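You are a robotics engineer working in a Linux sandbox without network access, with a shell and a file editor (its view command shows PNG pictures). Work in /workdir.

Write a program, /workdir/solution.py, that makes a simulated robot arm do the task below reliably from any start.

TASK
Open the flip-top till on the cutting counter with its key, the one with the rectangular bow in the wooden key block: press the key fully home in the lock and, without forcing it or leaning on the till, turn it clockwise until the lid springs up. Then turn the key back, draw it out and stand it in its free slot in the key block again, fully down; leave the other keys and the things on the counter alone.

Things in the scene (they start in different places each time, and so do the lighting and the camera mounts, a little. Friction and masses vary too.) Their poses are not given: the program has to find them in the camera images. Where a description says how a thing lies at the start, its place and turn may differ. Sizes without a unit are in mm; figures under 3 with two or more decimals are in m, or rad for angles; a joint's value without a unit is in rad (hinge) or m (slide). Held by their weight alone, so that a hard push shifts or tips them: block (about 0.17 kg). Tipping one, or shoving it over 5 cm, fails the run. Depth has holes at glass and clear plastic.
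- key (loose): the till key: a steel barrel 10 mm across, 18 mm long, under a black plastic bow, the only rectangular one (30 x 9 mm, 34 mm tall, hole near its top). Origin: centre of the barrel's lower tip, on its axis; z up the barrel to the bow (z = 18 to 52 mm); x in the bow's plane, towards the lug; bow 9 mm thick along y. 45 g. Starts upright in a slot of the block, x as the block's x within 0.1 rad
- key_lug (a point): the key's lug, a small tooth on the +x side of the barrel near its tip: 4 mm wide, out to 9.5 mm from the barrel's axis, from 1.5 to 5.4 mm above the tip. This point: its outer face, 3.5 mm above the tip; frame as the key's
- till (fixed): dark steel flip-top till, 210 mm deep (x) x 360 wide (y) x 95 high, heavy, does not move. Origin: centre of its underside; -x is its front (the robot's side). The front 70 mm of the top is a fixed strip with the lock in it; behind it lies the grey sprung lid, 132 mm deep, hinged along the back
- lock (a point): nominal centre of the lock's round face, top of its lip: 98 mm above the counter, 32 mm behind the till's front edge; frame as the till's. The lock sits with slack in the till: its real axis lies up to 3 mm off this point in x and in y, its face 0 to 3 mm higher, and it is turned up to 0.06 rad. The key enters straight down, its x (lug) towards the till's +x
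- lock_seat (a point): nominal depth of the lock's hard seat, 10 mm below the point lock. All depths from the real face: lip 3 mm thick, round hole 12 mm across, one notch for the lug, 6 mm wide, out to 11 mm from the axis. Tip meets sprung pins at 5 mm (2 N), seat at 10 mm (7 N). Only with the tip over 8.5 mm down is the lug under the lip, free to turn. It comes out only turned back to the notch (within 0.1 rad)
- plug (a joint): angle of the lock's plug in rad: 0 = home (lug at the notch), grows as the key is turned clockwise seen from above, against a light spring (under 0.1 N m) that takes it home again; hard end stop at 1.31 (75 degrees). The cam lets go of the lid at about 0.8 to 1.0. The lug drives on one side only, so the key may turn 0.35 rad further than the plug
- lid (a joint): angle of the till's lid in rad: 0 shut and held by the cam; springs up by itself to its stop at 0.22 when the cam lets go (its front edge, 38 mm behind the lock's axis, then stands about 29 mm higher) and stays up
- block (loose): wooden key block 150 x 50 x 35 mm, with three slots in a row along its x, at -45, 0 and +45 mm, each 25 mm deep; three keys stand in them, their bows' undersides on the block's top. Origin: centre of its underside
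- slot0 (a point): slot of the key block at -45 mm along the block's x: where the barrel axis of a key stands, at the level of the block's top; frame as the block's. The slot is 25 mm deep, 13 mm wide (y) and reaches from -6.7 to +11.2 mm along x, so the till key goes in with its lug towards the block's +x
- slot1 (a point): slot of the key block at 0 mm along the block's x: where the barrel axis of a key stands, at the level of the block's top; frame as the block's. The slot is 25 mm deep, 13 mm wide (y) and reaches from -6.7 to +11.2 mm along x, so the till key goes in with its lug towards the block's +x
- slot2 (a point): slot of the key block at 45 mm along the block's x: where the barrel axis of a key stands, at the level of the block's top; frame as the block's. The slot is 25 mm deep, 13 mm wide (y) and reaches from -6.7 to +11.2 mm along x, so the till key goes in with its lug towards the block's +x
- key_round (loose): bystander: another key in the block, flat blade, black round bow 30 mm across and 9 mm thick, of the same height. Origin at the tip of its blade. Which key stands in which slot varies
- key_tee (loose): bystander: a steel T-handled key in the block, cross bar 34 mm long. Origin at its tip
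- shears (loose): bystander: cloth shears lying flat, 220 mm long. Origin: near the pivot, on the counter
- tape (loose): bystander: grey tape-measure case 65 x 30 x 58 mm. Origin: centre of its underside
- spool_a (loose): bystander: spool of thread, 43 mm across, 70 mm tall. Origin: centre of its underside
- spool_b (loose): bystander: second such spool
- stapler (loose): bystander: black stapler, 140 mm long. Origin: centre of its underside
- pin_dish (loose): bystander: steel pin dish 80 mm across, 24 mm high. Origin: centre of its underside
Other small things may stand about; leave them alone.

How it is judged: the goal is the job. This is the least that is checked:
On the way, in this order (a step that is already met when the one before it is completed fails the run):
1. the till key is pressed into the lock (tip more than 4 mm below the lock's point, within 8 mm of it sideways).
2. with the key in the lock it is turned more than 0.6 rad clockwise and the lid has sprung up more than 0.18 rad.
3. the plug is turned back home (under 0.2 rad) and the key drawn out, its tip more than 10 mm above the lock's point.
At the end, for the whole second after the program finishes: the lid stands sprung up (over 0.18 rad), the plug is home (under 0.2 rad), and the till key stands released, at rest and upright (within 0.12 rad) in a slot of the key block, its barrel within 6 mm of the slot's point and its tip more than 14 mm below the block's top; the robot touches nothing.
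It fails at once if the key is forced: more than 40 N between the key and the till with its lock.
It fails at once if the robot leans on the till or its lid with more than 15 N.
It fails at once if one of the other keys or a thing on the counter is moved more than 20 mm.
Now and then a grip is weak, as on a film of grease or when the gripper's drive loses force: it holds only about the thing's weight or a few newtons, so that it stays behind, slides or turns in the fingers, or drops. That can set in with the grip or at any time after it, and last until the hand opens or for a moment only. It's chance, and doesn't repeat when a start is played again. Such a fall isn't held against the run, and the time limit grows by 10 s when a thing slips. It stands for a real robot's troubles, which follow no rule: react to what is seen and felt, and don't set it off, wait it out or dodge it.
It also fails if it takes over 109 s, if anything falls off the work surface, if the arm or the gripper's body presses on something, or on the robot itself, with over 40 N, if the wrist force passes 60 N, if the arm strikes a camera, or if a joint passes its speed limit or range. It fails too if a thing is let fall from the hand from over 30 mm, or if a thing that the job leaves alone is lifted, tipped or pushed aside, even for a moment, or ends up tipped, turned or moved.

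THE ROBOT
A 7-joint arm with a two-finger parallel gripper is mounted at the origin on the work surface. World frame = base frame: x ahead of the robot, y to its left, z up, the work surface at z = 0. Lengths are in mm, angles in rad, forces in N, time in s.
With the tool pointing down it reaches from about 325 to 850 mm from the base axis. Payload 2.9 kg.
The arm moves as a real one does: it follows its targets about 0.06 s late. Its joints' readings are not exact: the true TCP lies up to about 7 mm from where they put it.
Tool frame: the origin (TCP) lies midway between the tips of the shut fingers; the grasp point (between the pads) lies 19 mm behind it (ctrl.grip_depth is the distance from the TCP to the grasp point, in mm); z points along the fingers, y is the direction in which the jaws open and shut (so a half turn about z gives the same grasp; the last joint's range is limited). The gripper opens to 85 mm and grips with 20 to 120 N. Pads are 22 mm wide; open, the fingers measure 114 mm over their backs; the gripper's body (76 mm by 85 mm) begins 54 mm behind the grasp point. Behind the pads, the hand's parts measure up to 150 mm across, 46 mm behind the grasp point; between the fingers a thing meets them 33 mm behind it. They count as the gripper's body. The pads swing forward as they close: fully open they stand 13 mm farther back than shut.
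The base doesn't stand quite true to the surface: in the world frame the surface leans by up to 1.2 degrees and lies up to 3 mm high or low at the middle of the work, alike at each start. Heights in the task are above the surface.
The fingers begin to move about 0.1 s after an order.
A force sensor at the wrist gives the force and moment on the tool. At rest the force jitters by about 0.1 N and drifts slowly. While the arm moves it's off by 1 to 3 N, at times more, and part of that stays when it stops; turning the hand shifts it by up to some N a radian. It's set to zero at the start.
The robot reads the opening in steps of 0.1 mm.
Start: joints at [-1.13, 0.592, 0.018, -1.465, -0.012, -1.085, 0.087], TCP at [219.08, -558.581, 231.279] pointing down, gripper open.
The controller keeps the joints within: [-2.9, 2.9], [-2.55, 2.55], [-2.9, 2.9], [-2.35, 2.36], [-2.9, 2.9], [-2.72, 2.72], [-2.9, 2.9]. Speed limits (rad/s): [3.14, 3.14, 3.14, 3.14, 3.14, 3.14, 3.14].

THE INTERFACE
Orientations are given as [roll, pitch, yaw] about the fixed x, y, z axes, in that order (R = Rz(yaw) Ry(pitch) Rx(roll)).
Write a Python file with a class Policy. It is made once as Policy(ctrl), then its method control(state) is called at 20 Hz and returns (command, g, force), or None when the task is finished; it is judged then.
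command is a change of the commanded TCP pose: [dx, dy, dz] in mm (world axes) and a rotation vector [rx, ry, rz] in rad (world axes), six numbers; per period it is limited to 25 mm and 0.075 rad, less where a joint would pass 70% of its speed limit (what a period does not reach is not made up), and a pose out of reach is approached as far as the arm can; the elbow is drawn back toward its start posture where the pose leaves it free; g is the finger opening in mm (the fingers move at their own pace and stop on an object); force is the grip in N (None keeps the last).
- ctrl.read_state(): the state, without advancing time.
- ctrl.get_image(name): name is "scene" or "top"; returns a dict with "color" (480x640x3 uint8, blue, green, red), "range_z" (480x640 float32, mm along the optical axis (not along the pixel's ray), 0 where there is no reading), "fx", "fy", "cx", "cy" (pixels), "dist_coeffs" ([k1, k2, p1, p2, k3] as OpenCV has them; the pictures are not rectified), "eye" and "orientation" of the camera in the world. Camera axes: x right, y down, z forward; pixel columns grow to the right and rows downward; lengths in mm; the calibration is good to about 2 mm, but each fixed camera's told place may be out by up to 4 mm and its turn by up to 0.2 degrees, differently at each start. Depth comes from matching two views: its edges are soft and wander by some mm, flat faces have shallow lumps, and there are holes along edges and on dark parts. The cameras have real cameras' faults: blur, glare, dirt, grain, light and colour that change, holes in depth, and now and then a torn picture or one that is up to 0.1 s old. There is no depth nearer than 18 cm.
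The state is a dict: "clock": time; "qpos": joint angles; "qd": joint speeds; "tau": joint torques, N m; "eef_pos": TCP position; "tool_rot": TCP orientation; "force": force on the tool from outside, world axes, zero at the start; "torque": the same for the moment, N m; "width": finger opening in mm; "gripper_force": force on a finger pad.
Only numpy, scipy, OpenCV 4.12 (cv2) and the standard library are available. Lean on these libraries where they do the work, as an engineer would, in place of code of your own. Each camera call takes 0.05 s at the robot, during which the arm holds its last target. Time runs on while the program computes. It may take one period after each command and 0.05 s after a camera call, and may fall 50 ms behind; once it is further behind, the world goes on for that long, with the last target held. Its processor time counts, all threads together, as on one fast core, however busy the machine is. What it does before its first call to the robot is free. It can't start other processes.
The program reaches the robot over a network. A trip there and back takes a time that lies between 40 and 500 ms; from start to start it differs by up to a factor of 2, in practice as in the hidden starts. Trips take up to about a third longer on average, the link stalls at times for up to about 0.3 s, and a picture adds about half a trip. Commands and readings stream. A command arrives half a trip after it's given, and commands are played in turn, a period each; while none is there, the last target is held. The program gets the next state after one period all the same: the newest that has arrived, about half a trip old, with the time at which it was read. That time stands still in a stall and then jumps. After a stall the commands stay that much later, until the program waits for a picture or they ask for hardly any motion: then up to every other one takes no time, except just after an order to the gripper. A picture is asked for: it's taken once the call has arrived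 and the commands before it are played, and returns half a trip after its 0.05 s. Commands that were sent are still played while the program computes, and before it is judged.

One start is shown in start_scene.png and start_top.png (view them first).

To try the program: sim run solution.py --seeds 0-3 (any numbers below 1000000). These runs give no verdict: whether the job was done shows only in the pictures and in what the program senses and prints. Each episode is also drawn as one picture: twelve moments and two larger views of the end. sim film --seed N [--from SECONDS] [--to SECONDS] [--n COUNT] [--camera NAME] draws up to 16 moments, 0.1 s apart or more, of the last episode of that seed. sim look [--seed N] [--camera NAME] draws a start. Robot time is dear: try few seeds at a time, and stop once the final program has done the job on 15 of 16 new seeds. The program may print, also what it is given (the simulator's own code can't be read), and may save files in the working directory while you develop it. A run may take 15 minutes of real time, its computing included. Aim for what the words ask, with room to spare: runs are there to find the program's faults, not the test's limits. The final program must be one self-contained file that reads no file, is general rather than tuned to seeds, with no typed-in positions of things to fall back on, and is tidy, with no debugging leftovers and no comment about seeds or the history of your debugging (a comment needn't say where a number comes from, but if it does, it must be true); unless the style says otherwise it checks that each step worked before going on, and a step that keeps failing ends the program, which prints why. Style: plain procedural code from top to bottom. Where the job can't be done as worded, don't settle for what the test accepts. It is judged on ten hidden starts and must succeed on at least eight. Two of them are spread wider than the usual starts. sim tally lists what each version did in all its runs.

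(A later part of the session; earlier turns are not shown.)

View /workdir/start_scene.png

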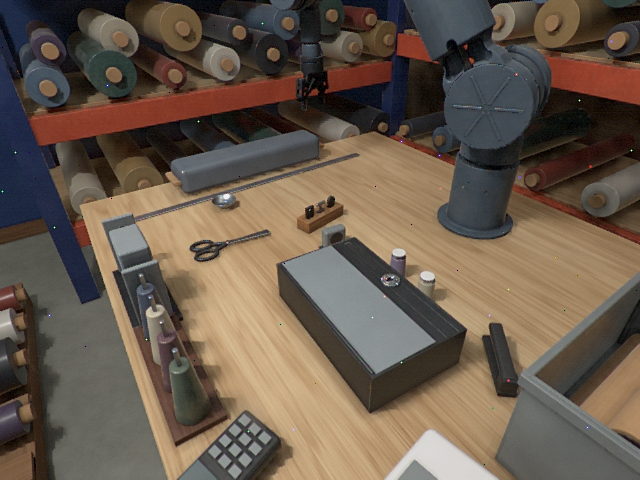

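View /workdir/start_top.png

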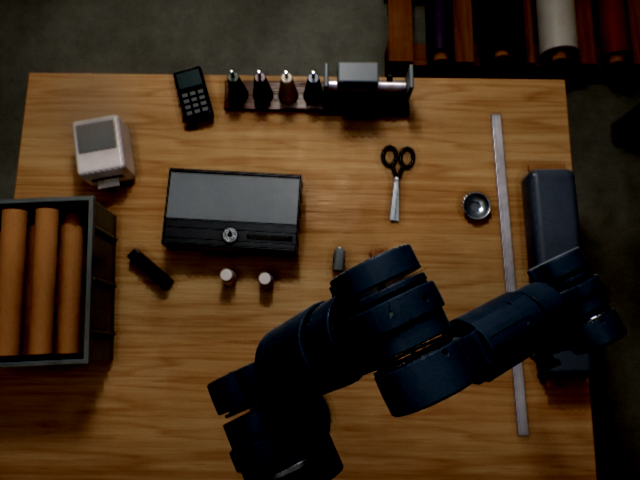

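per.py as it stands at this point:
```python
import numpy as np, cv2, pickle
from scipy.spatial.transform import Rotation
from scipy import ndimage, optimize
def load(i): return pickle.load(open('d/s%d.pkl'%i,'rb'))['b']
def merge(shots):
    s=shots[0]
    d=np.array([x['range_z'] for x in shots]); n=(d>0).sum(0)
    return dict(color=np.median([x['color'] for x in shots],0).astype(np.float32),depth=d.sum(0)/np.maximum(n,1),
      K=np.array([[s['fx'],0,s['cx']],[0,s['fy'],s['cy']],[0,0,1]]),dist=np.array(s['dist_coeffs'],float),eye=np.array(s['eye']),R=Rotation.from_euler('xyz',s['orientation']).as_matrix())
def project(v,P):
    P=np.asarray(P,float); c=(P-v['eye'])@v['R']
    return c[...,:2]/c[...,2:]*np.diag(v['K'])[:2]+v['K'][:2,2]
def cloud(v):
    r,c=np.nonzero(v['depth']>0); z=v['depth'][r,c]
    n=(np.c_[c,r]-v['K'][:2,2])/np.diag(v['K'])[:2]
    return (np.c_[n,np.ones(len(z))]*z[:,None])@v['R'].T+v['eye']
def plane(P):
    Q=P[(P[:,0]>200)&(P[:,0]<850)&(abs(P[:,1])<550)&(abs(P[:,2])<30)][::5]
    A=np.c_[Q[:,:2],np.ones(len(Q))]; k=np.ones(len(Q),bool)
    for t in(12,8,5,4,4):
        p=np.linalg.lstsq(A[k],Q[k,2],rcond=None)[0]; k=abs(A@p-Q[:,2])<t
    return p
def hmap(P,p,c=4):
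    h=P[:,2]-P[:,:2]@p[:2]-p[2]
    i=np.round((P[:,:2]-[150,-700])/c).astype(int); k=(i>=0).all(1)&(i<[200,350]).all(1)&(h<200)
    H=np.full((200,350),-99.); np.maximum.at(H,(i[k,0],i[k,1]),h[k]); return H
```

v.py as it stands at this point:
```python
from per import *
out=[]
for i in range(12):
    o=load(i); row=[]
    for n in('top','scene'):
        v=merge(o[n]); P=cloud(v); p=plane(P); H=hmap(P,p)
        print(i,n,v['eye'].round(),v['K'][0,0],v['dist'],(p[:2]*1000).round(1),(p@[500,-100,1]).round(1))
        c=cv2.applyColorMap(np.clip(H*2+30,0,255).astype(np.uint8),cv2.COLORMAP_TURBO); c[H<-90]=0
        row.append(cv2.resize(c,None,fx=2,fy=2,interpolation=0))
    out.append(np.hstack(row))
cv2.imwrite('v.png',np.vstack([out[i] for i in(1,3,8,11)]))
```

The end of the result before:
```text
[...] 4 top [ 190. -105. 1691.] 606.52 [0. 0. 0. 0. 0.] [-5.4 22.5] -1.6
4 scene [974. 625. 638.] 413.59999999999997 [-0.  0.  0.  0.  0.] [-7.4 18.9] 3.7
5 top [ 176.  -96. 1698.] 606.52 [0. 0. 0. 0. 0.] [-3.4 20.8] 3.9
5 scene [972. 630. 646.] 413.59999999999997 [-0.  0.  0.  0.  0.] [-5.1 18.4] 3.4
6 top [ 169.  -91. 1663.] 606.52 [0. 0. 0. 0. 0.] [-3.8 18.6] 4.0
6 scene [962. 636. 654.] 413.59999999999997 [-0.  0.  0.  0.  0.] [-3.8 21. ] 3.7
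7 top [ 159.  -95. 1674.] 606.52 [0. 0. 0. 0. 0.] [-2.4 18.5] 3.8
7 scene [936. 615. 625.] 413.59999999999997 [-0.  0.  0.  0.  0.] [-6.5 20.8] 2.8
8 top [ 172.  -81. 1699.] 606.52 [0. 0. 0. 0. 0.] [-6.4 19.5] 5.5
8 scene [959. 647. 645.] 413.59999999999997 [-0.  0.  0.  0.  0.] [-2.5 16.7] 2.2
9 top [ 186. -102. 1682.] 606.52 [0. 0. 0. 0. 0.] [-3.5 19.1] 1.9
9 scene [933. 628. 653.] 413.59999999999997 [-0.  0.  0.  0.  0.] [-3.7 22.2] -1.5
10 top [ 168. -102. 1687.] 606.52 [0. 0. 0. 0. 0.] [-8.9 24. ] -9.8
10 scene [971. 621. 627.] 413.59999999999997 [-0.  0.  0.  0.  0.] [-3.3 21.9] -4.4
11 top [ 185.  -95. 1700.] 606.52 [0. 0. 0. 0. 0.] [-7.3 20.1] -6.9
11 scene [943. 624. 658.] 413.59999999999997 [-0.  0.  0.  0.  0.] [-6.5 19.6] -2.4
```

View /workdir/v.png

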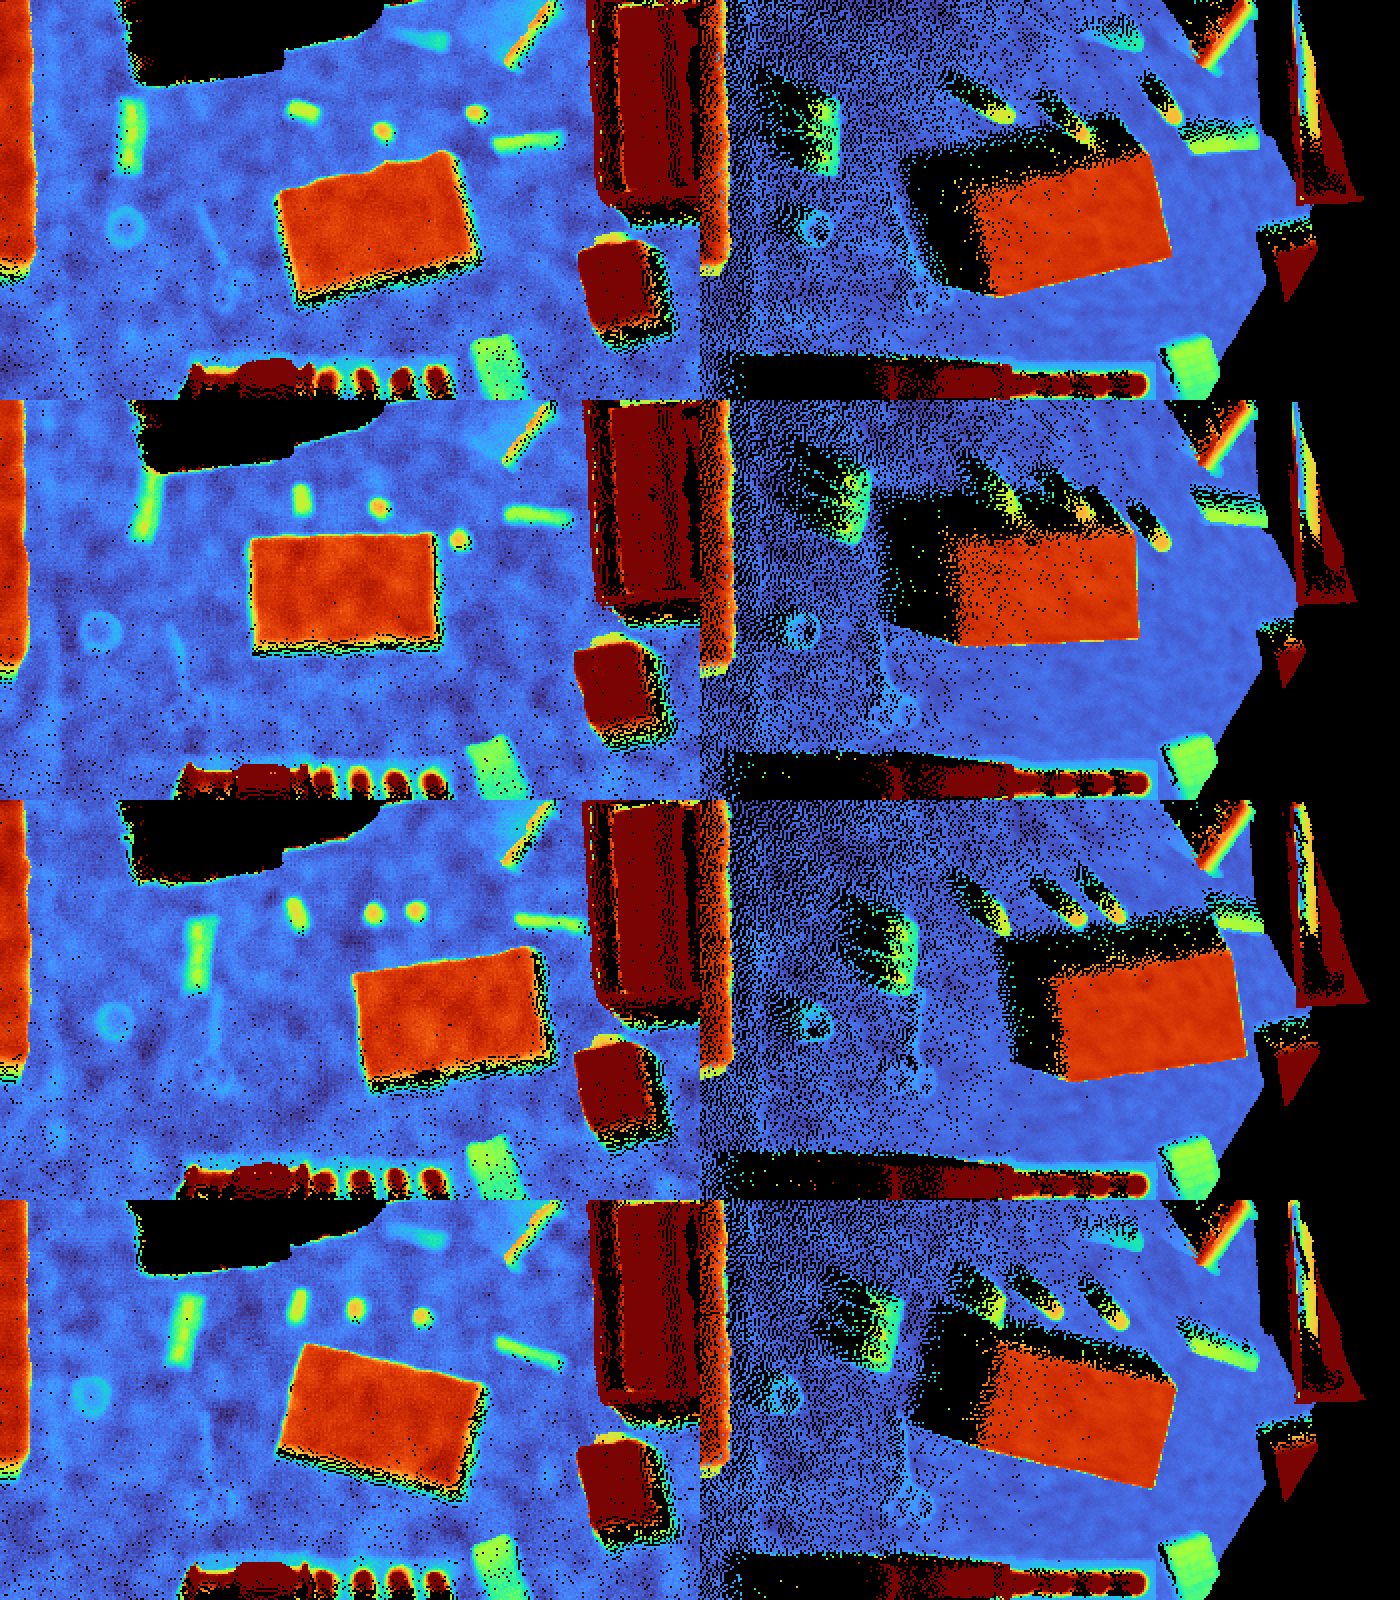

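```bash
cd /workdir; cat >> per.py <<'E'
def blobs(v,p,lo,hi):
    r,c=np.mgrid[:480,:640]; z=v['depth']
    n=np.dstack([(c-v['K'][0,2])/v['K'][0,0],(r-v['K'][1,2])/v['K'][1,1],np.ones_like(z)])
    P=(n*z[...,None])@v['R'].T+v['eye']; h=P[...,2]-P[...,:2]@p[:2]-p[2]
    m=((z>0)&(h>lo)&(h<hi)).astype(np.uint8)
    m=cv2.morphologyEx(cv2.morphologyEx(m,cv2.MORPH_CLOSE,np.ones((3,3))),cv2.MORPH_OPEN,np.ones((5,5)))
    N,L,S,_=cv2.connectedComponentsWithStats(m); out=[]
    for k in range(1,N):
        q=(L==k)&(z>0)&(h>lo)&(h<hi)
        if q.sum()<200: continue
        (x,y),(a,b),t=cv2.minAreaRect(P[q][:,:2].astype(np.float32)); t=np.radians(t)
        if a<b: a,b,t=b,a,t+np.pi/2
        out.append((x,y,a,b,(t+np.pi/2)%np.pi-np.pi/2,np.median(h[q]),np.median(v['color'][q],0)))
    return out
E
cat > v.py <<'E'
from per import *
A=[];B=[]
def crop(v,P,r,k):
    x,y=project(v,P); a=cv2.getRectSubPix(v['color'],(2*r[0]+1,2*r[1]+1),(round(x),round(y)))
    a=255*(a/max(np.percentile(a,99.5),1)).clip(0,1)**.8
    return cv2.resize(a.astype(np.uint8),k,interpolation=cv2.INTER_CUBIC)
for i in range(12):
    o=load(i); t=merge(o['top']); s=merge(o['scene']); p=plane(cloud(t))
    T=min(blobs(t,p,60,125),key=lambda b:abs(b[2]-360)+abs(b[3]-210))
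    C=sorted(blobs(t,p,20,85),key=lambda b:abs(b[2]-150)+2*abs(b[3]-50))
    print(i,np.round(T[:6],2)); [print('   ',np.round(c[:6],2),c[6]) for c in C[:3]]
    b=C[0]; Pb=[b[0],b[1],p@[b[0],b[1],1]+35]
    y=T[4]%np.pi-np.pi/2; l=np.array(T[:2])-73*np.array([np.cos(y),np.sin(y)]); Pl=[*l,p@[*l,1]+98]
    A.append(np.hstack([crop(s,Pb,(32,20),(390,246)),crop(t,Pb,(20,36),(138,246)),crop(s,Pl,(15,15),(246,246)),crop(t,Pl,(12,15),(198,246))]))
cv2.imwrite('v.png',np.hstack([np.vstack(A[:6]),np.vstack(A[6:])]))
E
python3 v.py
```

View /workdir/v.png

```text
0 [579.27  91.23 368.17 220.95   1.48  95.07]
    [ 4.0094e+02 -3.8587e+02  1.5321e+02  5.3110e+01 -9.0000e-02  3.7100e+01] [ 20.  56. 100.]
    [221.26 357.59 166.23  41.69  -0.65  45.28] [187.5 199.  200. ]
    [409.33 384.05 137.69  30.38   1.14  39.46] [14.  16.5 16.5]
1 [595.74  48.3  367.71 226.09  -1.35  94.  ]
    [ 4.1936e+02 -4.3704e+02  1.4735e+02  5.4090e+01 -8.0000e-02  3.5470e+01] [ 0.   9.  38.5]
    [215.58 361.09 164.44  42.32  -0.65  45.33] [185.25 191.5  199.  ]
    [655.7  506.18 150.74  66.71  -0.9   56.65] [59. 78. 76.]
2 [6.1849e+02 3.3000e-01 3.6573e+02 2.2364e+02 1.3700e+00 9.3730e+01]
    [ 4.7614e+02 -3.7717e+02  1.4593e+02  5.2900e+01 -3.0000e-01  3.3220e+01] [ 0.   12.25 52.5 ]
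    [212.31 360.16 172.19  49.86  -0.66  42.59] [52.5 66.5 75.5]
    [911.99 133.52 132.8   57.96  -1.4   40.31] [0. 0. 0.]
3 [527.52 -15.09 366.46 219.32  -1.54  94.56]
    [ 3.6056e+02 -4.0461e+02  1.4588e+02  5.1170e+01 -2.2000e-01  3.7240e+01] [ 5.5 32.5 64. ]
    [217.32 354.85 157.1   36.8   -0.7   42.18] [167.  181.5 178.5]
    [656.58 504.33 154.78  70.92  -0.96  56.52] [ 82.5 110.5 129. ]
4 [624.68  74.22 367.41 224.03   1.35  94.29]
    [ 4.4364e+02 -3.5968e+02  1.5066e+02  4.9780e+01 -2.3000e-01  3.3950e+01] [ 34.   73.  131.5]
    [216.33 362.69 169.26  39.06  -0.62  44.62] [129.   156.25 175.5 ]
    [915.78 139.63 138.51  67.47  -1.54  43.4 ] [ 0.   0.  16.5]
5 [608.15 201.46 369.08 224.28   1.47  94.55]
    [ 3.8579e+02 -2.7128e+02  1.5215e+02  5.4700e+01 -3.0000e-01  3.5820e+01] [42. 64. 95.]
    [651.27 504.59 145.86  60.25  -1.    57.4 ] [166. 159. 154.]
    [908.    57.85 135.59  55.66  -1.53  40.83] [47. 42. 60.]
6 [613.86 188.43 370.97 225.86   1.41  94.66]
    [ 4.2448e+02 -2.5076e+02  1.5657e+02  5.6590e+01 -1.8000e-01  3.6100e+01] [ 11.   48.5 101. ]
    [215.55 360.   167.09  37.35  -0.65  43.29] [127.25 140.25 162.5 ]
    [375.57 364.6  128.47  34.61  -1.43  39.55] [0. 0. 0.]
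7 [618.25  72.18 367.44 224.72   1.42  94.27]
    [ 4.3157e+02 -3.7685e+02  1.5226e+02  5.7800e+01  1.2000e-01  3.5690e+01] [ 8. 40. 84.]
    [395.22 382.98 138.86  33.06   0.99  40.22] [0. 5. 9.]
    [9.0182e+02 2.9756e+02 1.5875e+02 8.4020e+01 2.4000e-01 3.7950e+01] [74.5 81.5 84. ]
8 [578.28 197.63 366.43 224.07  -1.42  94.24]
    [ 4.5726e+02 -3.0359e+02  1.5144e+02  5.3930e+01 -7.0000e-02  3.5010e+01] [ 0.   0.  29.5]
    [212.09 352.42 167.85  50.5   -0.61  45.23] [16.   27.25 36.75]
    [909.91 131.87 139.    64.5   -1.49  40.91] [0. 0. 0.]
9 [610.14 127.61 367.17 225.44  -1.45  94.17]
    [ 4.4625e+02 -2.2755e+02  1.5742e+02  5.9870e+01  1.6000e-01  3.7720e+01] [ 64.  111.5 180.5]
    [396.56 379.3  141.36  33.58   1.06  37.94] [66.5 75.  79. ]
    [9.0964e+02 3.0124e+02 1.5826e+02 8.9850e+01 2.2000e-01 3.6090e+01] [91.  98.5 86. ]
10 [625.86 154.63 376.06 226.59   1.4   94.76]
    [ 4.3324e+02 -2.5786e+02  1.4312e+02  5.5990e+01  1.7000e-01  3.4970e+01] [17.5 46.  98.5]
    [217.17 362.6  164.47  41.21  -0.61  44.08] [174.  189.5 221. ]
    [410.22 388.92 138.97  31.98   1.29  38.75] [20.  20.5 25.5]
11 [581.77  58.87 370.57 223.95   1.33  95.38]
    [208.38 359.71 167.63  51.16  -0.66  43.79] [231. 255. 255.]
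    [ 4.0762e+02 -3.3141e+02  1.4452e+02  5.8650e+01 -1.5000e-01  3.7100e+01] [100. 146. 200.]
    [453.62 354.48 138.46  29.05   1.26  36.03] [73.5 75.5 68. ]
```

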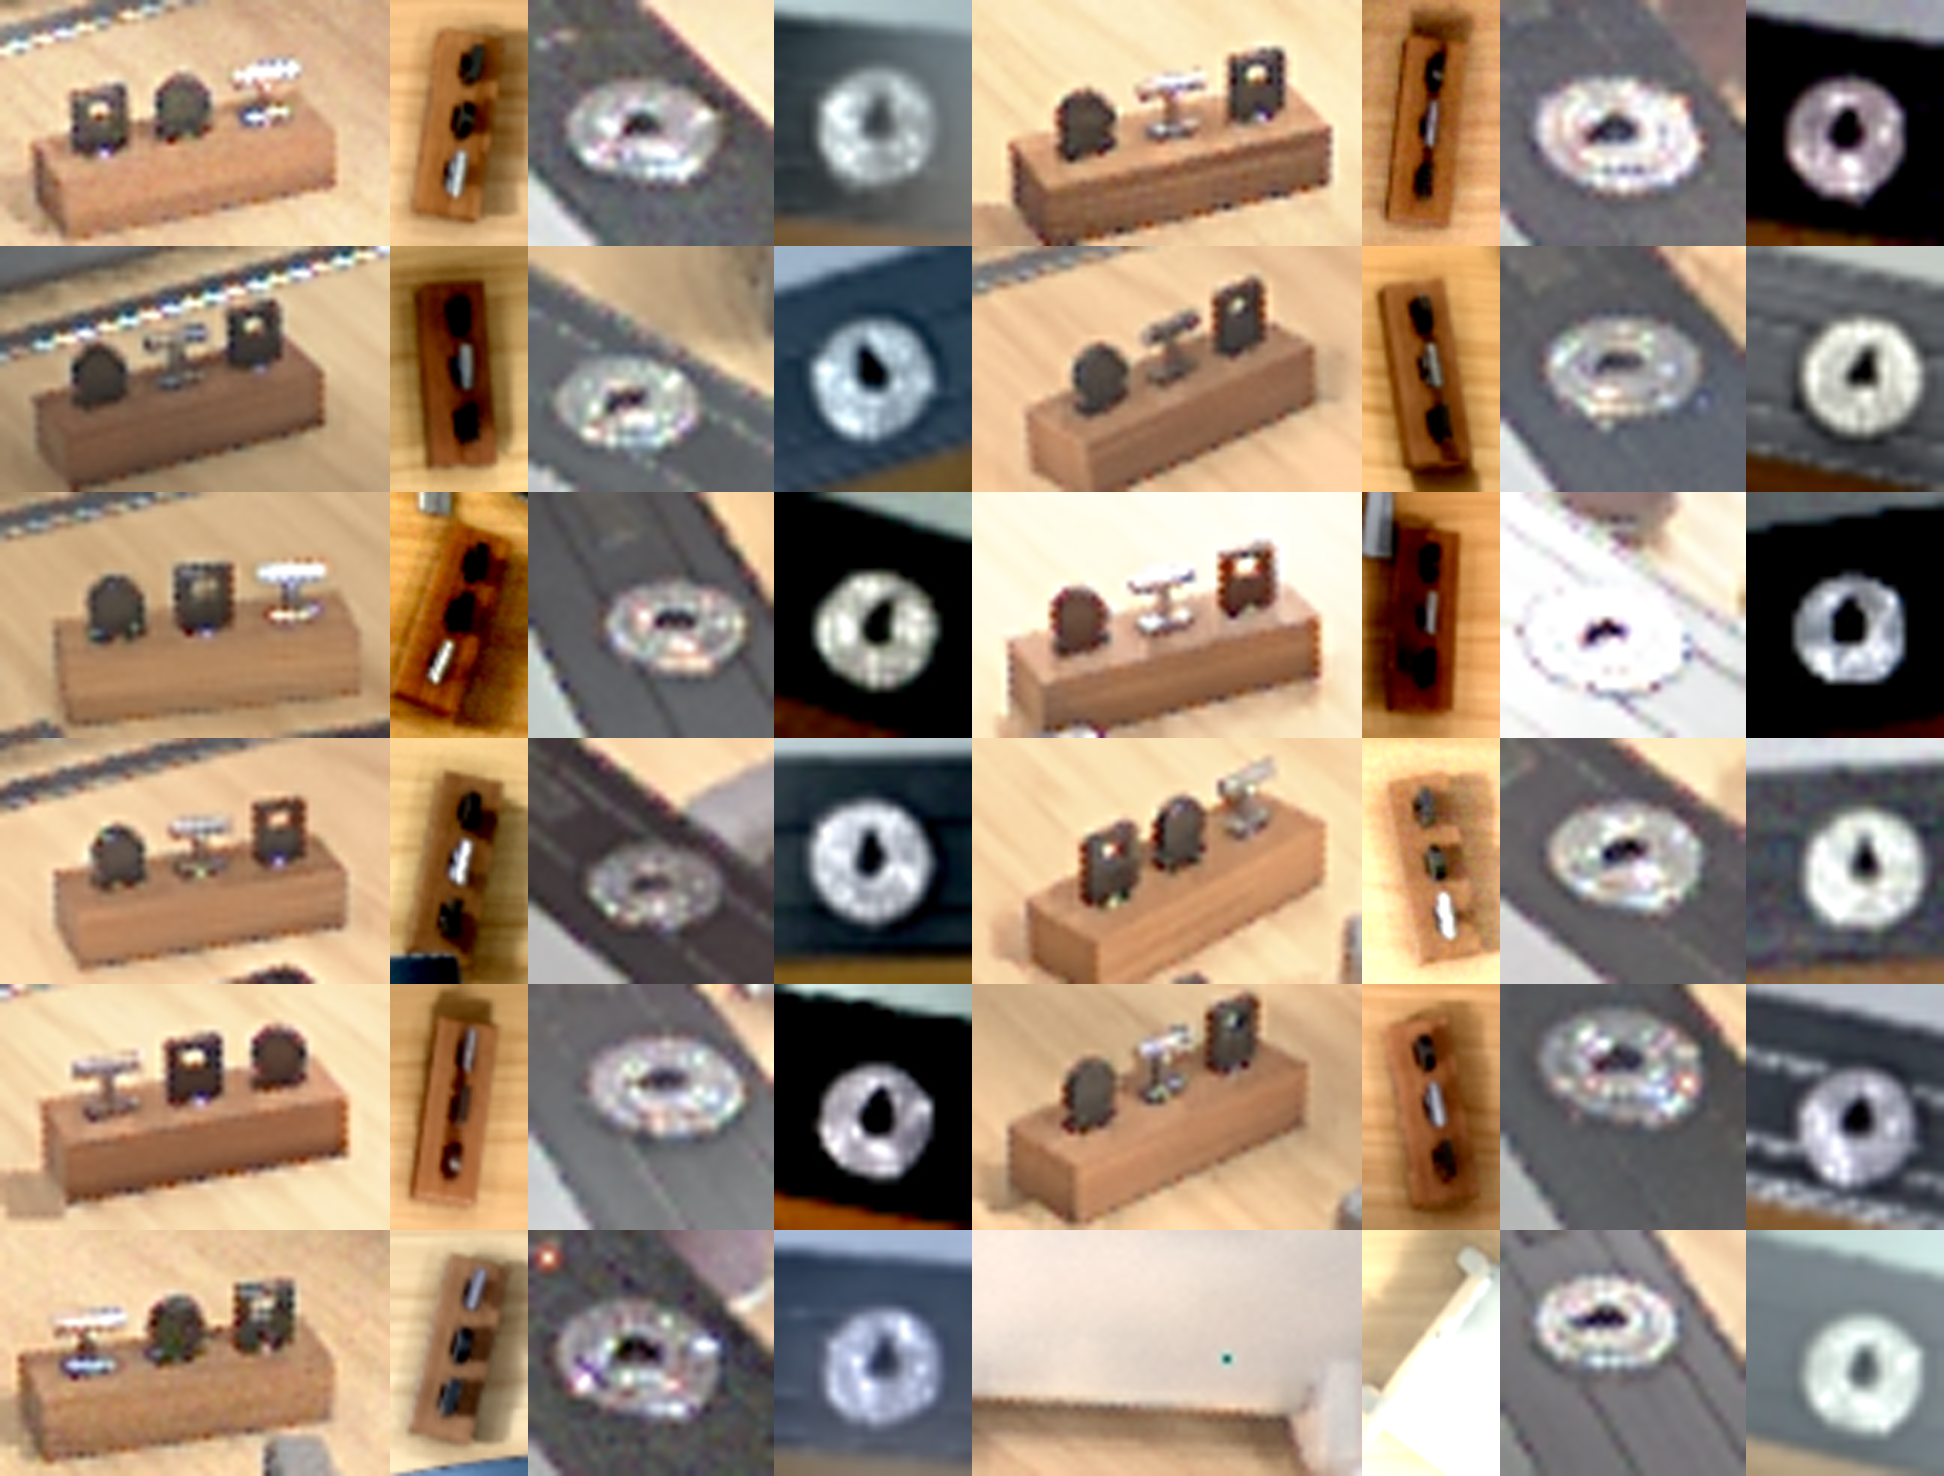

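```bash
cd /workdir; cat > p1.py <<'E'
"""Open the flip-top till with its key and stand the key back in the key block.

Lengths are in mm, angles in rad, forces in N.  Every step that takes robot time
is a generator that yields one command per control period.
"""
import itertools
from types import SimpleNamespace

import cv2
import numpy as np
from scipy.optimize import least_squares
from scipy.spatial.transform import Rotation
from scipy.special import expit

PERIOD = 0.05

BLOCK_SIZE = np.array([150.0, 50.0, 35.0])
SLOTS = (-45.0, 0.0, 45.0)
BOW_BOTTOM, BOW_TOP = 18.0, 52.0      # above the key's tip
BOW_THICKNESS = 9.0
TILL_SIZE = np.array([210.0, 360.0, 95.0])
LOCK_POINT = np.array([-73.0, 0.0, 99.5])   # middle of the slack, in the till's frame
LOCK_RADIUS = 20.0


class StepFailed(Exception):
    """A step has failed for good; the message says why."""


# ---------------------------------------------------------------- geometry

def unit(v):
    return v / np.linalg.norm(v)


def wrap(angle, period=2 * np.pi):
    return (angle + period / 2) % period - period / 2


def upright(up, yaw):
    """Axes of a thing that stands on the counter, turned by yaw."""
    y = unit(np.cross(up, [np.cos(yaw), np.sin(yaw), 0.0]))
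    return np.column_stack([np.cross(y, up), y, up])


def box(xs, ys, zs):
    return np.array(list(itertools.product(xs, ys, zs)), float)


def cylinder(radius, zs):
    a = np.linspace(0, 2 * np.pi, 20, endpoint=False)
    return np.vstack([np.column_stack([radius * np.cos(a), radius * np.sin(a), np.full(20, z)])
                      for z in zs])


# ---------------------------------------------------------------- cameras

def merge_shots(shots):
    """One view from several pictures of a still scene: less grain, no torn rows."""
    first = shots[0]
    depths = np.array([s["range_z"] for s in shots])
    return SimpleNamespace(
        color=np.median([s["color"] for s in shots], axis=0).astype(np.float32),
        depth=depths.sum(0) / np.maximum((depths > 0).sum(0), 1),
        matrix=np.array([[first["fx"], 0, first["cx"]], [0, first["fy"], first["cy"]], [0, 0, 1]]),
        distortion=np.array(first["dist_coeffs"], float),
        eye=np.array(first["eye"], float),
        axes=Rotation.from_euler("xyz", first["orientation"]).as_matrix())


def project(view, points):
    local = (np.reshape(points, (-1, 3)) - view.eye) @ view.axes
    return cv2.projectPoints(local, np.zeros(3), np.zeros(3), view.matrix, view.distortion)[0][:, 0]


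def point_cloud(view):
    rows, cols = np.indices(view.depth.shape, dtype=np.float32)
    flat = cv2.undistortPoints(np.dstack([cols, rows]).reshape(-1, 1, 2), view.matrix, view.distortion)
    rays = np.dstack([flat.reshape(*rows.shape, 2), np.ones_like(rows)])
    return (rays * view.depth[..., None]) @ view.axes.T + view.eye


def across_ray(view, point):
    """Two directions square to the line of sight: a level one, and one that points upward."""
    ray = unit(point - view.eye)
    side = unit(np.cross(ray, [0.0, 0.0, 1.0]))
    return np.array([side, np.cross(side, ray)])


def depth_inside(view, points, pixels):
    """How far (in pixels) each pixel lies inside the outline of a convex solid."""
    corners = project(view, points)
    corners = corners[cv2.convexHull(corners.astype(np.float32), returnPoints=False)[:, 0]]
    edges = np.roll(corners, -1, axis=0) - corners
    normals = edges[:, ::-1] * [-1, 1] / np.linalg.norm(edges, axis=1, keepdims=True)
    return (normals @ pixels.T - (corners * normals).sum(1)[:, None]).min(0)


def pixels_around(view, points, margin, inner=np.inf):
    """The pixels from `margin` outside a solid's outline to `inner` inside it."""
    corners = project(view, points)
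    size = view.depth.shape[::-1]
    low = np.clip(corners.min(0) - margin, 0, size).astype(int)
    high = np.clip(corners.max(0) + margin + 2, 0, size).astype(int)
    pixels = np.mgrid[low[0]:high[0], low[1]:high[1]].reshape(2, -1).T
    inside = depth_inside(view, points, pixels)
    return pixels[(inside > -margin) & (inside < inner)]


def paint_error(view, pixels, solids, blur, backdrop=None):
    """Paint convex solids back to front, each in its best-fitting colour; return what is left over.

    `solids` holds (name, points); solids of one name share a colour, and the name None cuts a hole.
    The ground is the picture `backdrop` if there is one, else a smooth ramp.
    """
    seen = view.color[pixels[:, 1], pixels[:, 0]].astype(float)
    shares = {None: np.ones(len(pixels))}
    for name, points in solids:
        cover = expit(depth_inside(view, points, pixels) / blur)
        shares = {other: share * (1 - cover) for other, share in shares.items()}
        shares[name] = shares.get(name, 0) + cover
    if backdrop is None:
        ground = (pixels - pixels.mean(0)) / pixels.std(0)
    else:
        ground = backdrop.color[pixels[:, 1], pixels[:, 0]] / 100
    basis = np.column_stack([*shares.values(), ground * shares[None][:, None]])
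    colours = np.linalg.solve(basis.T @ basis + 1e-3 * np.eye(basis.shape[1]), basis.T @ seen)
    return (basis @ colours - seen).ravel()


def fit_solids(view, pixels, model, start, scale, blurs=(0.8, 0.25), backdrop=None):
    """Fit the parameters of model(parameters) -> solids to a view; return them and the RMS error."""
    params = np.array(start, float)
    for blur in blurs:
        fit = least_squares(
            lambda step: paint_error(view, pixels, model(params + step * scale), blur, backdrop),
            np.zeros(len(params)), loss="soft_l1", f_scale=20, max_nfev=15, ftol=1e-4)
        params = params + fit.x * scale
    return params, np.sqrt(np.mean(fit.fun ** 2))


def placed(solids, origin, axes):
    return [(name, origin + points @ axes.T) for name, points in solids]


# ---------------------------------------------------------------- shapes, as the cameras see them

BOW = box((-15, 15), (-4.5, 4.5), (BOW_BOTTOM, BOW_TOP))
BARREL = cylinder(5, (0, BOW_BOTTOM))
KEY_HEADS = {
    "till": [("bow", BOW), ("eyelet", box((-3.5, 3.5), (0,), (39.5, 44.5)))],
    "round": [("bow", cylinder(15, (-4.5, 4.5))[:, [0, 2, 1]] + [0, 0, 37]),
              ("bow", box((-12, 12), (-4.5, 4.5), (BOW_BOTTOM, 28)))],
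    "tee": [("stem", cylinder(4, (BOW_BOTTOM, 46))), ("collar", box((-12, 12), (-4, 4), (BOW_BOTTOM, 22))),
            ("bar", box((-17, 17), (-3, 3), (45, 51)))],
}
LOCK_FACE = [("face", cylinder(LOCK_RADIUS, (-3, 0))),
             ("hole", cylinder(6, (0,))), ("hole", box((0, 11), (-3, 3), (0,)))]


def visible_faces(view, size, origin, axes):
    """The faces of a box on the counter that are turned to the camera, in the box's frame."""
    x, y, z = size[0] / 2, size[1] / 2, size[2]
    sx, sy = np.sign((view.eye - origin) @ axes)[:2]
    return [("side", box((-x, x), (-y, y), (0, z))), ("end", box((sx * x,), (-y, y), (0, z))),
            ("top", box((-x, x), (-y, y), (z,)))]


# ---------------------------------------------------------------- finding things

def fit_counter(cloud):
    """The counter as z = plane @ (x, y, 1), from the points within the arm's reach."""
    points = cloud[::3, ::3].reshape(-1, 3)
    points = points[(points[:, 0] > 150) & (np.hypot(*points[:, :2].T) < 900) & (abs(points[:, 2]) < 35)]
    terms = np.column_stack([points[:, :2], np.ones(len(points))])
    return least_squares(lambda plane: terms @ plane - points[:, 2], np.zeros(3), jac=lambda _: terms.copy(),
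                         loss="cauchy", f_scale=2.5, x_scale="jac").x


def on_plane(plane, xy):
    return np.array([xy[0], xy[1], plane @ [xy[0], xy[1], 1]])


def find_boxes(cloud, plane, size, low, high):
    """Raised patches like a box of this size, best match first, as (centre, yaw of the long side)."""
    height = cloud[..., 2] - cloud[..., :2] @ plane[:2] - plane[2]
    raised = (height > low) & (height < high)
    mask = cv2.morphologyEx(raised.astype(np.uint8), cv2.MORPH_CLOSE, np.ones((3, 3)))
    mask = cv2.morphologyEx(mask, cv2.MORPH_OPEN, np.ones((5, 5)))
    count, labels, stats, _ = cv2.connectedComponentsWithStats(mask)
    found = []
    for label in range(1, count):
        if stats[label, cv2.CC_STAT_AREA] < 200:
            continue
        patch = (labels == label) & raised
        centre, sides, degrees = cv2.minAreaRect(cloud[patch][:, :2].astype(np.float32))
        yaw = np.radians(degrees + 90 * (sides[0] < sides[1]))
        measured = np.array([max(sides), min(sides), np.median(height[patch])])
        mismatch = np.linalg.norm(measured / [max(size[:2]), min(size[:2]), size[2]] - 1)
        if mismatch < 0.6 and 250 < np.hypot(*centre) < 950:
            found.append((mismatch, centre, yaw))
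    return [(np.array(centre), yaw) for _, centre, yaw in sorted(found)]


def fit_till(view, plane, up, centre, yaw):
    """Refine the till's origin and yaw from its outline and its lid."""
    origin, axes = on_plane(plane, centre), upright(up, yaw)
    lid = box((-35, 97), (-174, 174), (TILL_SIZE[2],))
    solids = visible_faces(view, TILL_SIZE, origin, axes) + [("lid", lid)]
    pixels = np.unique(np.vstack([pixels_around(view, points, 6, 6)
                                  for _, points in placed(solids[-2:], origin, axes)]), axis=0)[::3]
    pose, _ = fit_solids(view, pixels, lambda p: placed(solids, on_plane(plane, p), upright(up, p[2])),
                         [*centre, yaw], [4, 4, 0.02], (1.2, 0.4))
    return on_plane(plane, pose), pose[2]


def best_shift(view, pixels, solids, directions, reach, backdrop=None):
    """Shift along two directions that lays the solids best on the picture: a grid search, then a fit."""
    def model(shift):
        return placed(solids, np.dot(shift, directions), np.eye(3))
    grid = itertools.product(np.arange(-reach, reach + 1, 4.0), repeat=2)
    start = min(grid, key=lambda shift: np.sum(paint_error(view, pixels, model(shift), 0.6, backdrop) ** 2))
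    shift, error = fit_solids(view, pixels, model, start, 2.0, (0.5, 0.25), backdrop)
    return shift @ directions, error


def fit_lock(view, origin, axes):
    """Centre of the lock's face, given the till's pose."""
    guess = origin + axes @ LOCK_POINT
    pixels = pixels_around(view, guess + cylinder(LOCK_RADIUS + 8, (-2,)), 0)
    shift, _ = best_shift(view, pixels, placed(LOCK_FACE, guess, axes), axes.T[:2], 4)
    return guess + shift


def key_heads(order):
    return [(name, points + [slot, 0, BLOCK_SIZE[2] - BOW_BOTTOM])
            for kind, slot in zip(order, SLOTS) for name, points in KEY_HEADS.get(kind, [])]


def fit_block(view, plane, up, centre, yaw):
    """Fit the block and its three keys; return its pose, and the errors of each order of the keys."""
    origin, axes = on_plane(plane, centre), upright(up, yaw)
    body = visible_faces(view, BLOCK_SIZE, origin, axes)
    heads = [(slot, BOW + [slot, 0, BLOCK_SIZE[2] - BOW_BOTTOM]) for slot in SLOTS]
    rough = placed(body + heads, origin, axes)
    outline = np.vstack([points for _, points in rough])
    shift, _ = best_shift(view, pixels_around(view, outline, 6), rough, across_ray(view, origin), 12)
    ray = origin + shift - view.eye
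    shift -= ray * (shift @ up) / (ray @ up)
    pixels = pixels_around(view, outline + shift, 3)
    fits = []
    for order in itertools.permutations(KEY_HEADS):
        solids = body + key_heads(order)
        pose, error = fit_solids(view, pixels, lambda p: placed(solids, on_plane(plane, p), upright(up, p[2])),
                                 [*(origin + shift)[:2], yaw], [2, 2, 0.03], (0.3,))
        fits.append((error, order, pose))
    fits.sort(key=lambda fit: fit[0])
    error, order, pose = fits[0]
    bare = paint_error(view, pixels, placed(body, on_plane(plane, pose), upright(up, pose[2])), 0.3)
    return fits, error / np.sqrt(np.mean(bare ** 2))
E
cat > v.py <<'E'
import os; os.environ['OMP_NUM_THREADS']='1';os.environ['OPENBLAS_NUM_THREADS']='1'
from p1 import *
import pickle,time
np.set_printoptions(suppress=True,precision=2,linewidth=200)
def draw(v,solids,P,r,k=7):
    x,y=np.round(project(v,P)[0]); a=cv2.getRectSubPix(v.color,(2*r[0]+1,2*r[1]+1),(x,y))
    a=cv2.resize(a.clip(0,255).astype(np.uint8),None,fx=k,fy=k,interpolation=0)
    for n,p in solids:
        q=(project(v,p)-[x-r[0],y-r[1]]+.5)*k-.5
        cv2.polylines(a,[cv2.convexHull(np.round(q).astype(np.int32))],True,(0,255,0))
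    return a
if __name__=='__main__':
  A=[]
  for i in range(12):
    o=pickle.load(open('d/s%d.pkl'%i,'rb'))['b']; t0=time.process_time()
    t=merge_shots(o['top'][:3]); s=merge_shots(o['scene'][:3]); ct=point_cloud(t); pt=fit_counter(ct); ps=fit_counter(point_cloud(s))
    pl=(pt+ps)/2; up=unit(np.r_[-pl[:2],1]); pl[2]-=pl@[500,-100,1]
    t1=time.process_time()
    c,y=find_boxes(ct,pt,TILL_SIZE,60,125)[0]; y=wrap(y+np.pi/2,np.pi)
    o1,y1=fit_till(t,pl,up,c,y); o2,y2=fit_till(s,pl,up,c,y)
    l1=fit_lock(t,o1,upright(up,y1)); l2=fit_lock(s,o2,upright(up,y2))
    print(i,'till %.3f %.3f %.3f'%(y,y1,y2),o1,o2-o1,(l1-o1)@upright(up,y1)-LOCK_POINT,(l2-o2)@upright(up,y2)-LOCK_POINT)
    t2=time.process_time(); R=[]
    for c,y in find_boxes(ct,pt,BLOCK_SIZE,20,85)[:2]:
        y=wrap(y,np.pi)
        f,q=fit_block(s,pl,up,c,y); R.append((q,f))
        print('    ',c,'%.2f'%y,f[0][2],f[0][1],np.array([a[0] for a in f]),'%.2f'%q)
    f=R[0][1][0]; ob=on_plane(pl,f[2]); ax=upright(up,f[2][2])
    print('   t',t1-t0,t2-t1,time.process_time()-t2)
    A.append(np.hstack([draw(s,placed(visible_faces(s,BLOCK_SIZE,ob,ax)+key_heads(f[1]),ob,ax),ob+[0,0,35],(30,18)),draw(s,placed(LOCK_FACE,l2,upright(up,y2)),l2,(14,18)),draw(t,placed(LOCK_FACE,l1,upright(up,y2)),l1,(12,18))]))
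  cv2.imwrite('v.png',np.hstack([np.vstack(A[:6]),np.vstack(A[6:])]))
E
python3 v.py
```

View /workdir/v.png

```text
0 till -0.089 -0.091 -0.082 [574.01  89.74   3.48] [ 0.74 -0.09 -0.01] [3.58 2.6  0.  ] [4.11 1.81 0.  ]
     [ 400.92 -385.52] -0.07 [ 406.31 -384.     -0.17] ('tee', 'round', 'till') [20.29 23.5  30.13 30.34 30.55 30.81] 0.59
     [222.66 358.56] -0.64 [235.97 347.92  -0.59] ('tee', 'till', 'round') [34.93 34.94 34.95 34.96 34.96 34.97] 0.99
   t 0.14685071699999996 0.11933327500000002 0.6868960660000001
1 till 0.218 0.224 0.220 [593.25  49.38   2.98] [ 7.88  1.08 -0.01] [-0.21  2.82  0.  ] [2.93 2.4  0.  ]
     [ 420.32 -437.21] -0.08 [ 429.31 -434.13   -0.03] ('till', 'tee', 'round') [17.29 21.08 24.1  25.05 25.35 25.71] 0.56
     [212.42 360.71] -0.65 [240.13 346.56  -0.55] ('round', 'till', 'tee') [32.16 32.18 32.24 32.25 32.27 32.27] 0.99
   t 0.1248724080000001 0.10630383099999996 0.8415723530000001
2 till -0.197 -0.206 -0.207 [613.46  -1.22   1.67] [-2.13  5.25  0.12] [-0.63  1.79  0.  ] [0.32 0.31 0.  ]
     [ 476.   -377.27] -0.32 [ 475.32 -366.56   -0.29] ('tee', 'till', 'round') [15.13 17.74 27.18 27.48 27.62 28.21] 0.49
     [213.14 360.68] -0.66 [241.9  394.83  -0.35] ('till', 'tee', 'round') [31.17 34.24 34.86 36.06 36.77 39.38] 0.97
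   t 0.11471734400000022 0.11308608299999978 1.0342579080000003
3 till 0.025 0.043 0.041 [522.87 -15.76   1.37] [2.98 8.28 0.13] [3.48 4.26 0.  ] [4.75 2.38 0.  ]
     [ 360.61 -405.62] -0.19 [ 361.63 -393.36   -0.18] ('till', 'tee', 'round') [13.91 18.33 23.51 23.56 23.63 25.09] 0.47
     [378.81 373.82] 1.50 [397.01 380.28   1.37] ('tee', 'round', 'till') [33.73 33.81 33.87 33.87 33.98 34.07] 0.92
   t 0.1120304919999997 0.12902758999999975 0.9640386220000003
4 till -0.217 -0.209 -0.208 [619.44  72.89   2.77] [-1.54 -1.79 -0.03] [-1.36  1.78  0.  ] [-2.33  0.33  0.  ]
     [ 443.9  -359.33] -0.23 [ 440.51 -362.61   -0.2 ] ('round', 'till', 'tee') [18.62 24.87 30.23 32.   32.09 32.64] 0.46
     [224.3  358.51] -0.60 [260.01 365.15  -0.6 ] ('round', 'tee', 'till') [25.16 25.35 25.4  25.64 25.8  25.81] 0.94
   t 0.11783411399999988 0.11196752200000049 1.0045196369999996
5 till -0.104 -0.109 -0.104 [605.22 199.42   5.34] [1.84 0.8  0.01] [-0.42  0.12  0.  ] [ 0.98 -0.07 -0.  ]
     [ 386.18 -269.88] -0.29 [ 394.48 -274.45   -0.26] ('till', 'round', 'tee') [18.06 22.08 27.79 28.53 28.77 29.22] 0.55
     [906.7   56.65] -1.49 [901.26  62.34  -1.56] ('till', 'tee', 'round') [20.88 21.08 21.08 21.09 21.1  21.27] 0.95
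   t 0.11391932300000018 0.11684840499999982 0.8330985810000007
6 till -0.166 -0.174 -0.176 [609.08 187.33   5.12] [ 1.32 -0.54 -0.02] [ 0.98  1.27 -0.  ] [ 1.75  1.89 -0.  ]
     [ 423.36 -249.57] -0.19 [ 422.4  -247.23   -0.12] ('till', 'tee', 'round') [20.86 25.74 31.3  32.89 33.15 33.39] 0.51
     [374.64 364.89] -1.46 [363.55 363.41  -1.55] ('till', 'tee', 'round') [46.2  46.59 48.53 48.6  48.73 49.05] 0.88
   t 0.1211264570000008 0.12262572599999988 0.9091021210000001
7 till -0.146 -0.134 -0.140 [612.04  69.73   2.74] [0.37 3.69 0.07] [ 4.17 -1.46  0.  ] [ 3.17 -2.76  0.  ]
     [ 430.12 -376.72] 0.10 [ 430.01 -369.21    0.21] ('till', 'tee', 'round') [10.2  13.11 15.19 15.29 15.8  16.26] 0.45
     [394.3 383. ] 1.01 [409.84 395.94   0.96] ('till', 'round', 'tee') [14.36 14.36 14.62 14.62 14.7  14.71] 0.95
   t 0.12104948600000043 0.13175177099999935 0.7153009140000002
8 till 0.145 0.142 0.146 [576.36 196.63   4.89] [-2.75 -7.63 -0.12] [-0.99  0.21  0.  ] [8.83 8.7  0.  ]
     [ 456.77 -305.24] -0.12 [ 462.74 -296.4    -0.07] ('till', 'tee', 'round') [28.84 32.49 38.36 39.41 39.71 39.87] 0.62
     [394.7 399.1] 1.47 [418.51 415.74   1.39] ('round', 'till', 'tee') [24.9  25.07 25.66 25.69 25.85 25.98] 0.93
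   t 0.1135585240000001 0.13895808300000034 1.0911633280000004
9 till 0.133 0.139 0.138 [606.84 124.66   4.18] [-4.4   2.25  0.06] [1.93 0.53 0.  ] [4.2  0.16 0.  ]
     [ 444.7  -227.73] 0.15 [ 440.78 -226.07    0.27] ('tee', 'round', 'till') [19.08 23.66 26.24 26.66 27.32 28.07] 0.57
     [397.14 381.24] 1.08 [408.68 394.05   1.03] ('till', 'round', 'tee') [28.44 28.61 29.07 29.08 29.2  29.25] 0.93
   t 0.13077975999999936 0.11730447500000096 1.0480967439999986
10 till -0.181 -0.178 -0.183 [617.63 148.86   4.87] [5.38 2.15 0.02] [-2.04  0.69  0.  ] [0.49 1.31 0.  ]
     [ 434.32 -257.47] 0.19 [ 438.11 -253.84    0.21] ('till', 'tee', 'round') [16.26 18.01 21.29 21.41 21.54 21.92] 0.60
     [216.94 361.88] -0.59 [238.41 351.02  -0.52] ('round', 'tee', 'till') [35.58 35.59 35.59 35.59 35.61 35.62] 1.00
   t 0.10532257000000023 0.12011387599999956 0.9164854040000012
11 till -0.236 -0.238 -0.242 [574.15  57.03   2.58] [ 8.69 -1.62 -0.09] [-0.51 -3.83 -0.  ] [-0.6  -2.91 -0.  ]
     [ 406.99 -331.21] -0.14 [ 420.68 -327.19   -0.25] ('tee', 'round', 'till') [18.98 22.35 28.07 28.81 29.   30.44] 0.57
     [207.85 360.24] -0.69 [238.26 348.05  -0.58] ('tee', 'round', 'till') [15.79 15.8  15.91 15.91 15.95 15.96] 0.98
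   t 0.11021143199999983 0.11489988399999973 1.1462334420000015
```

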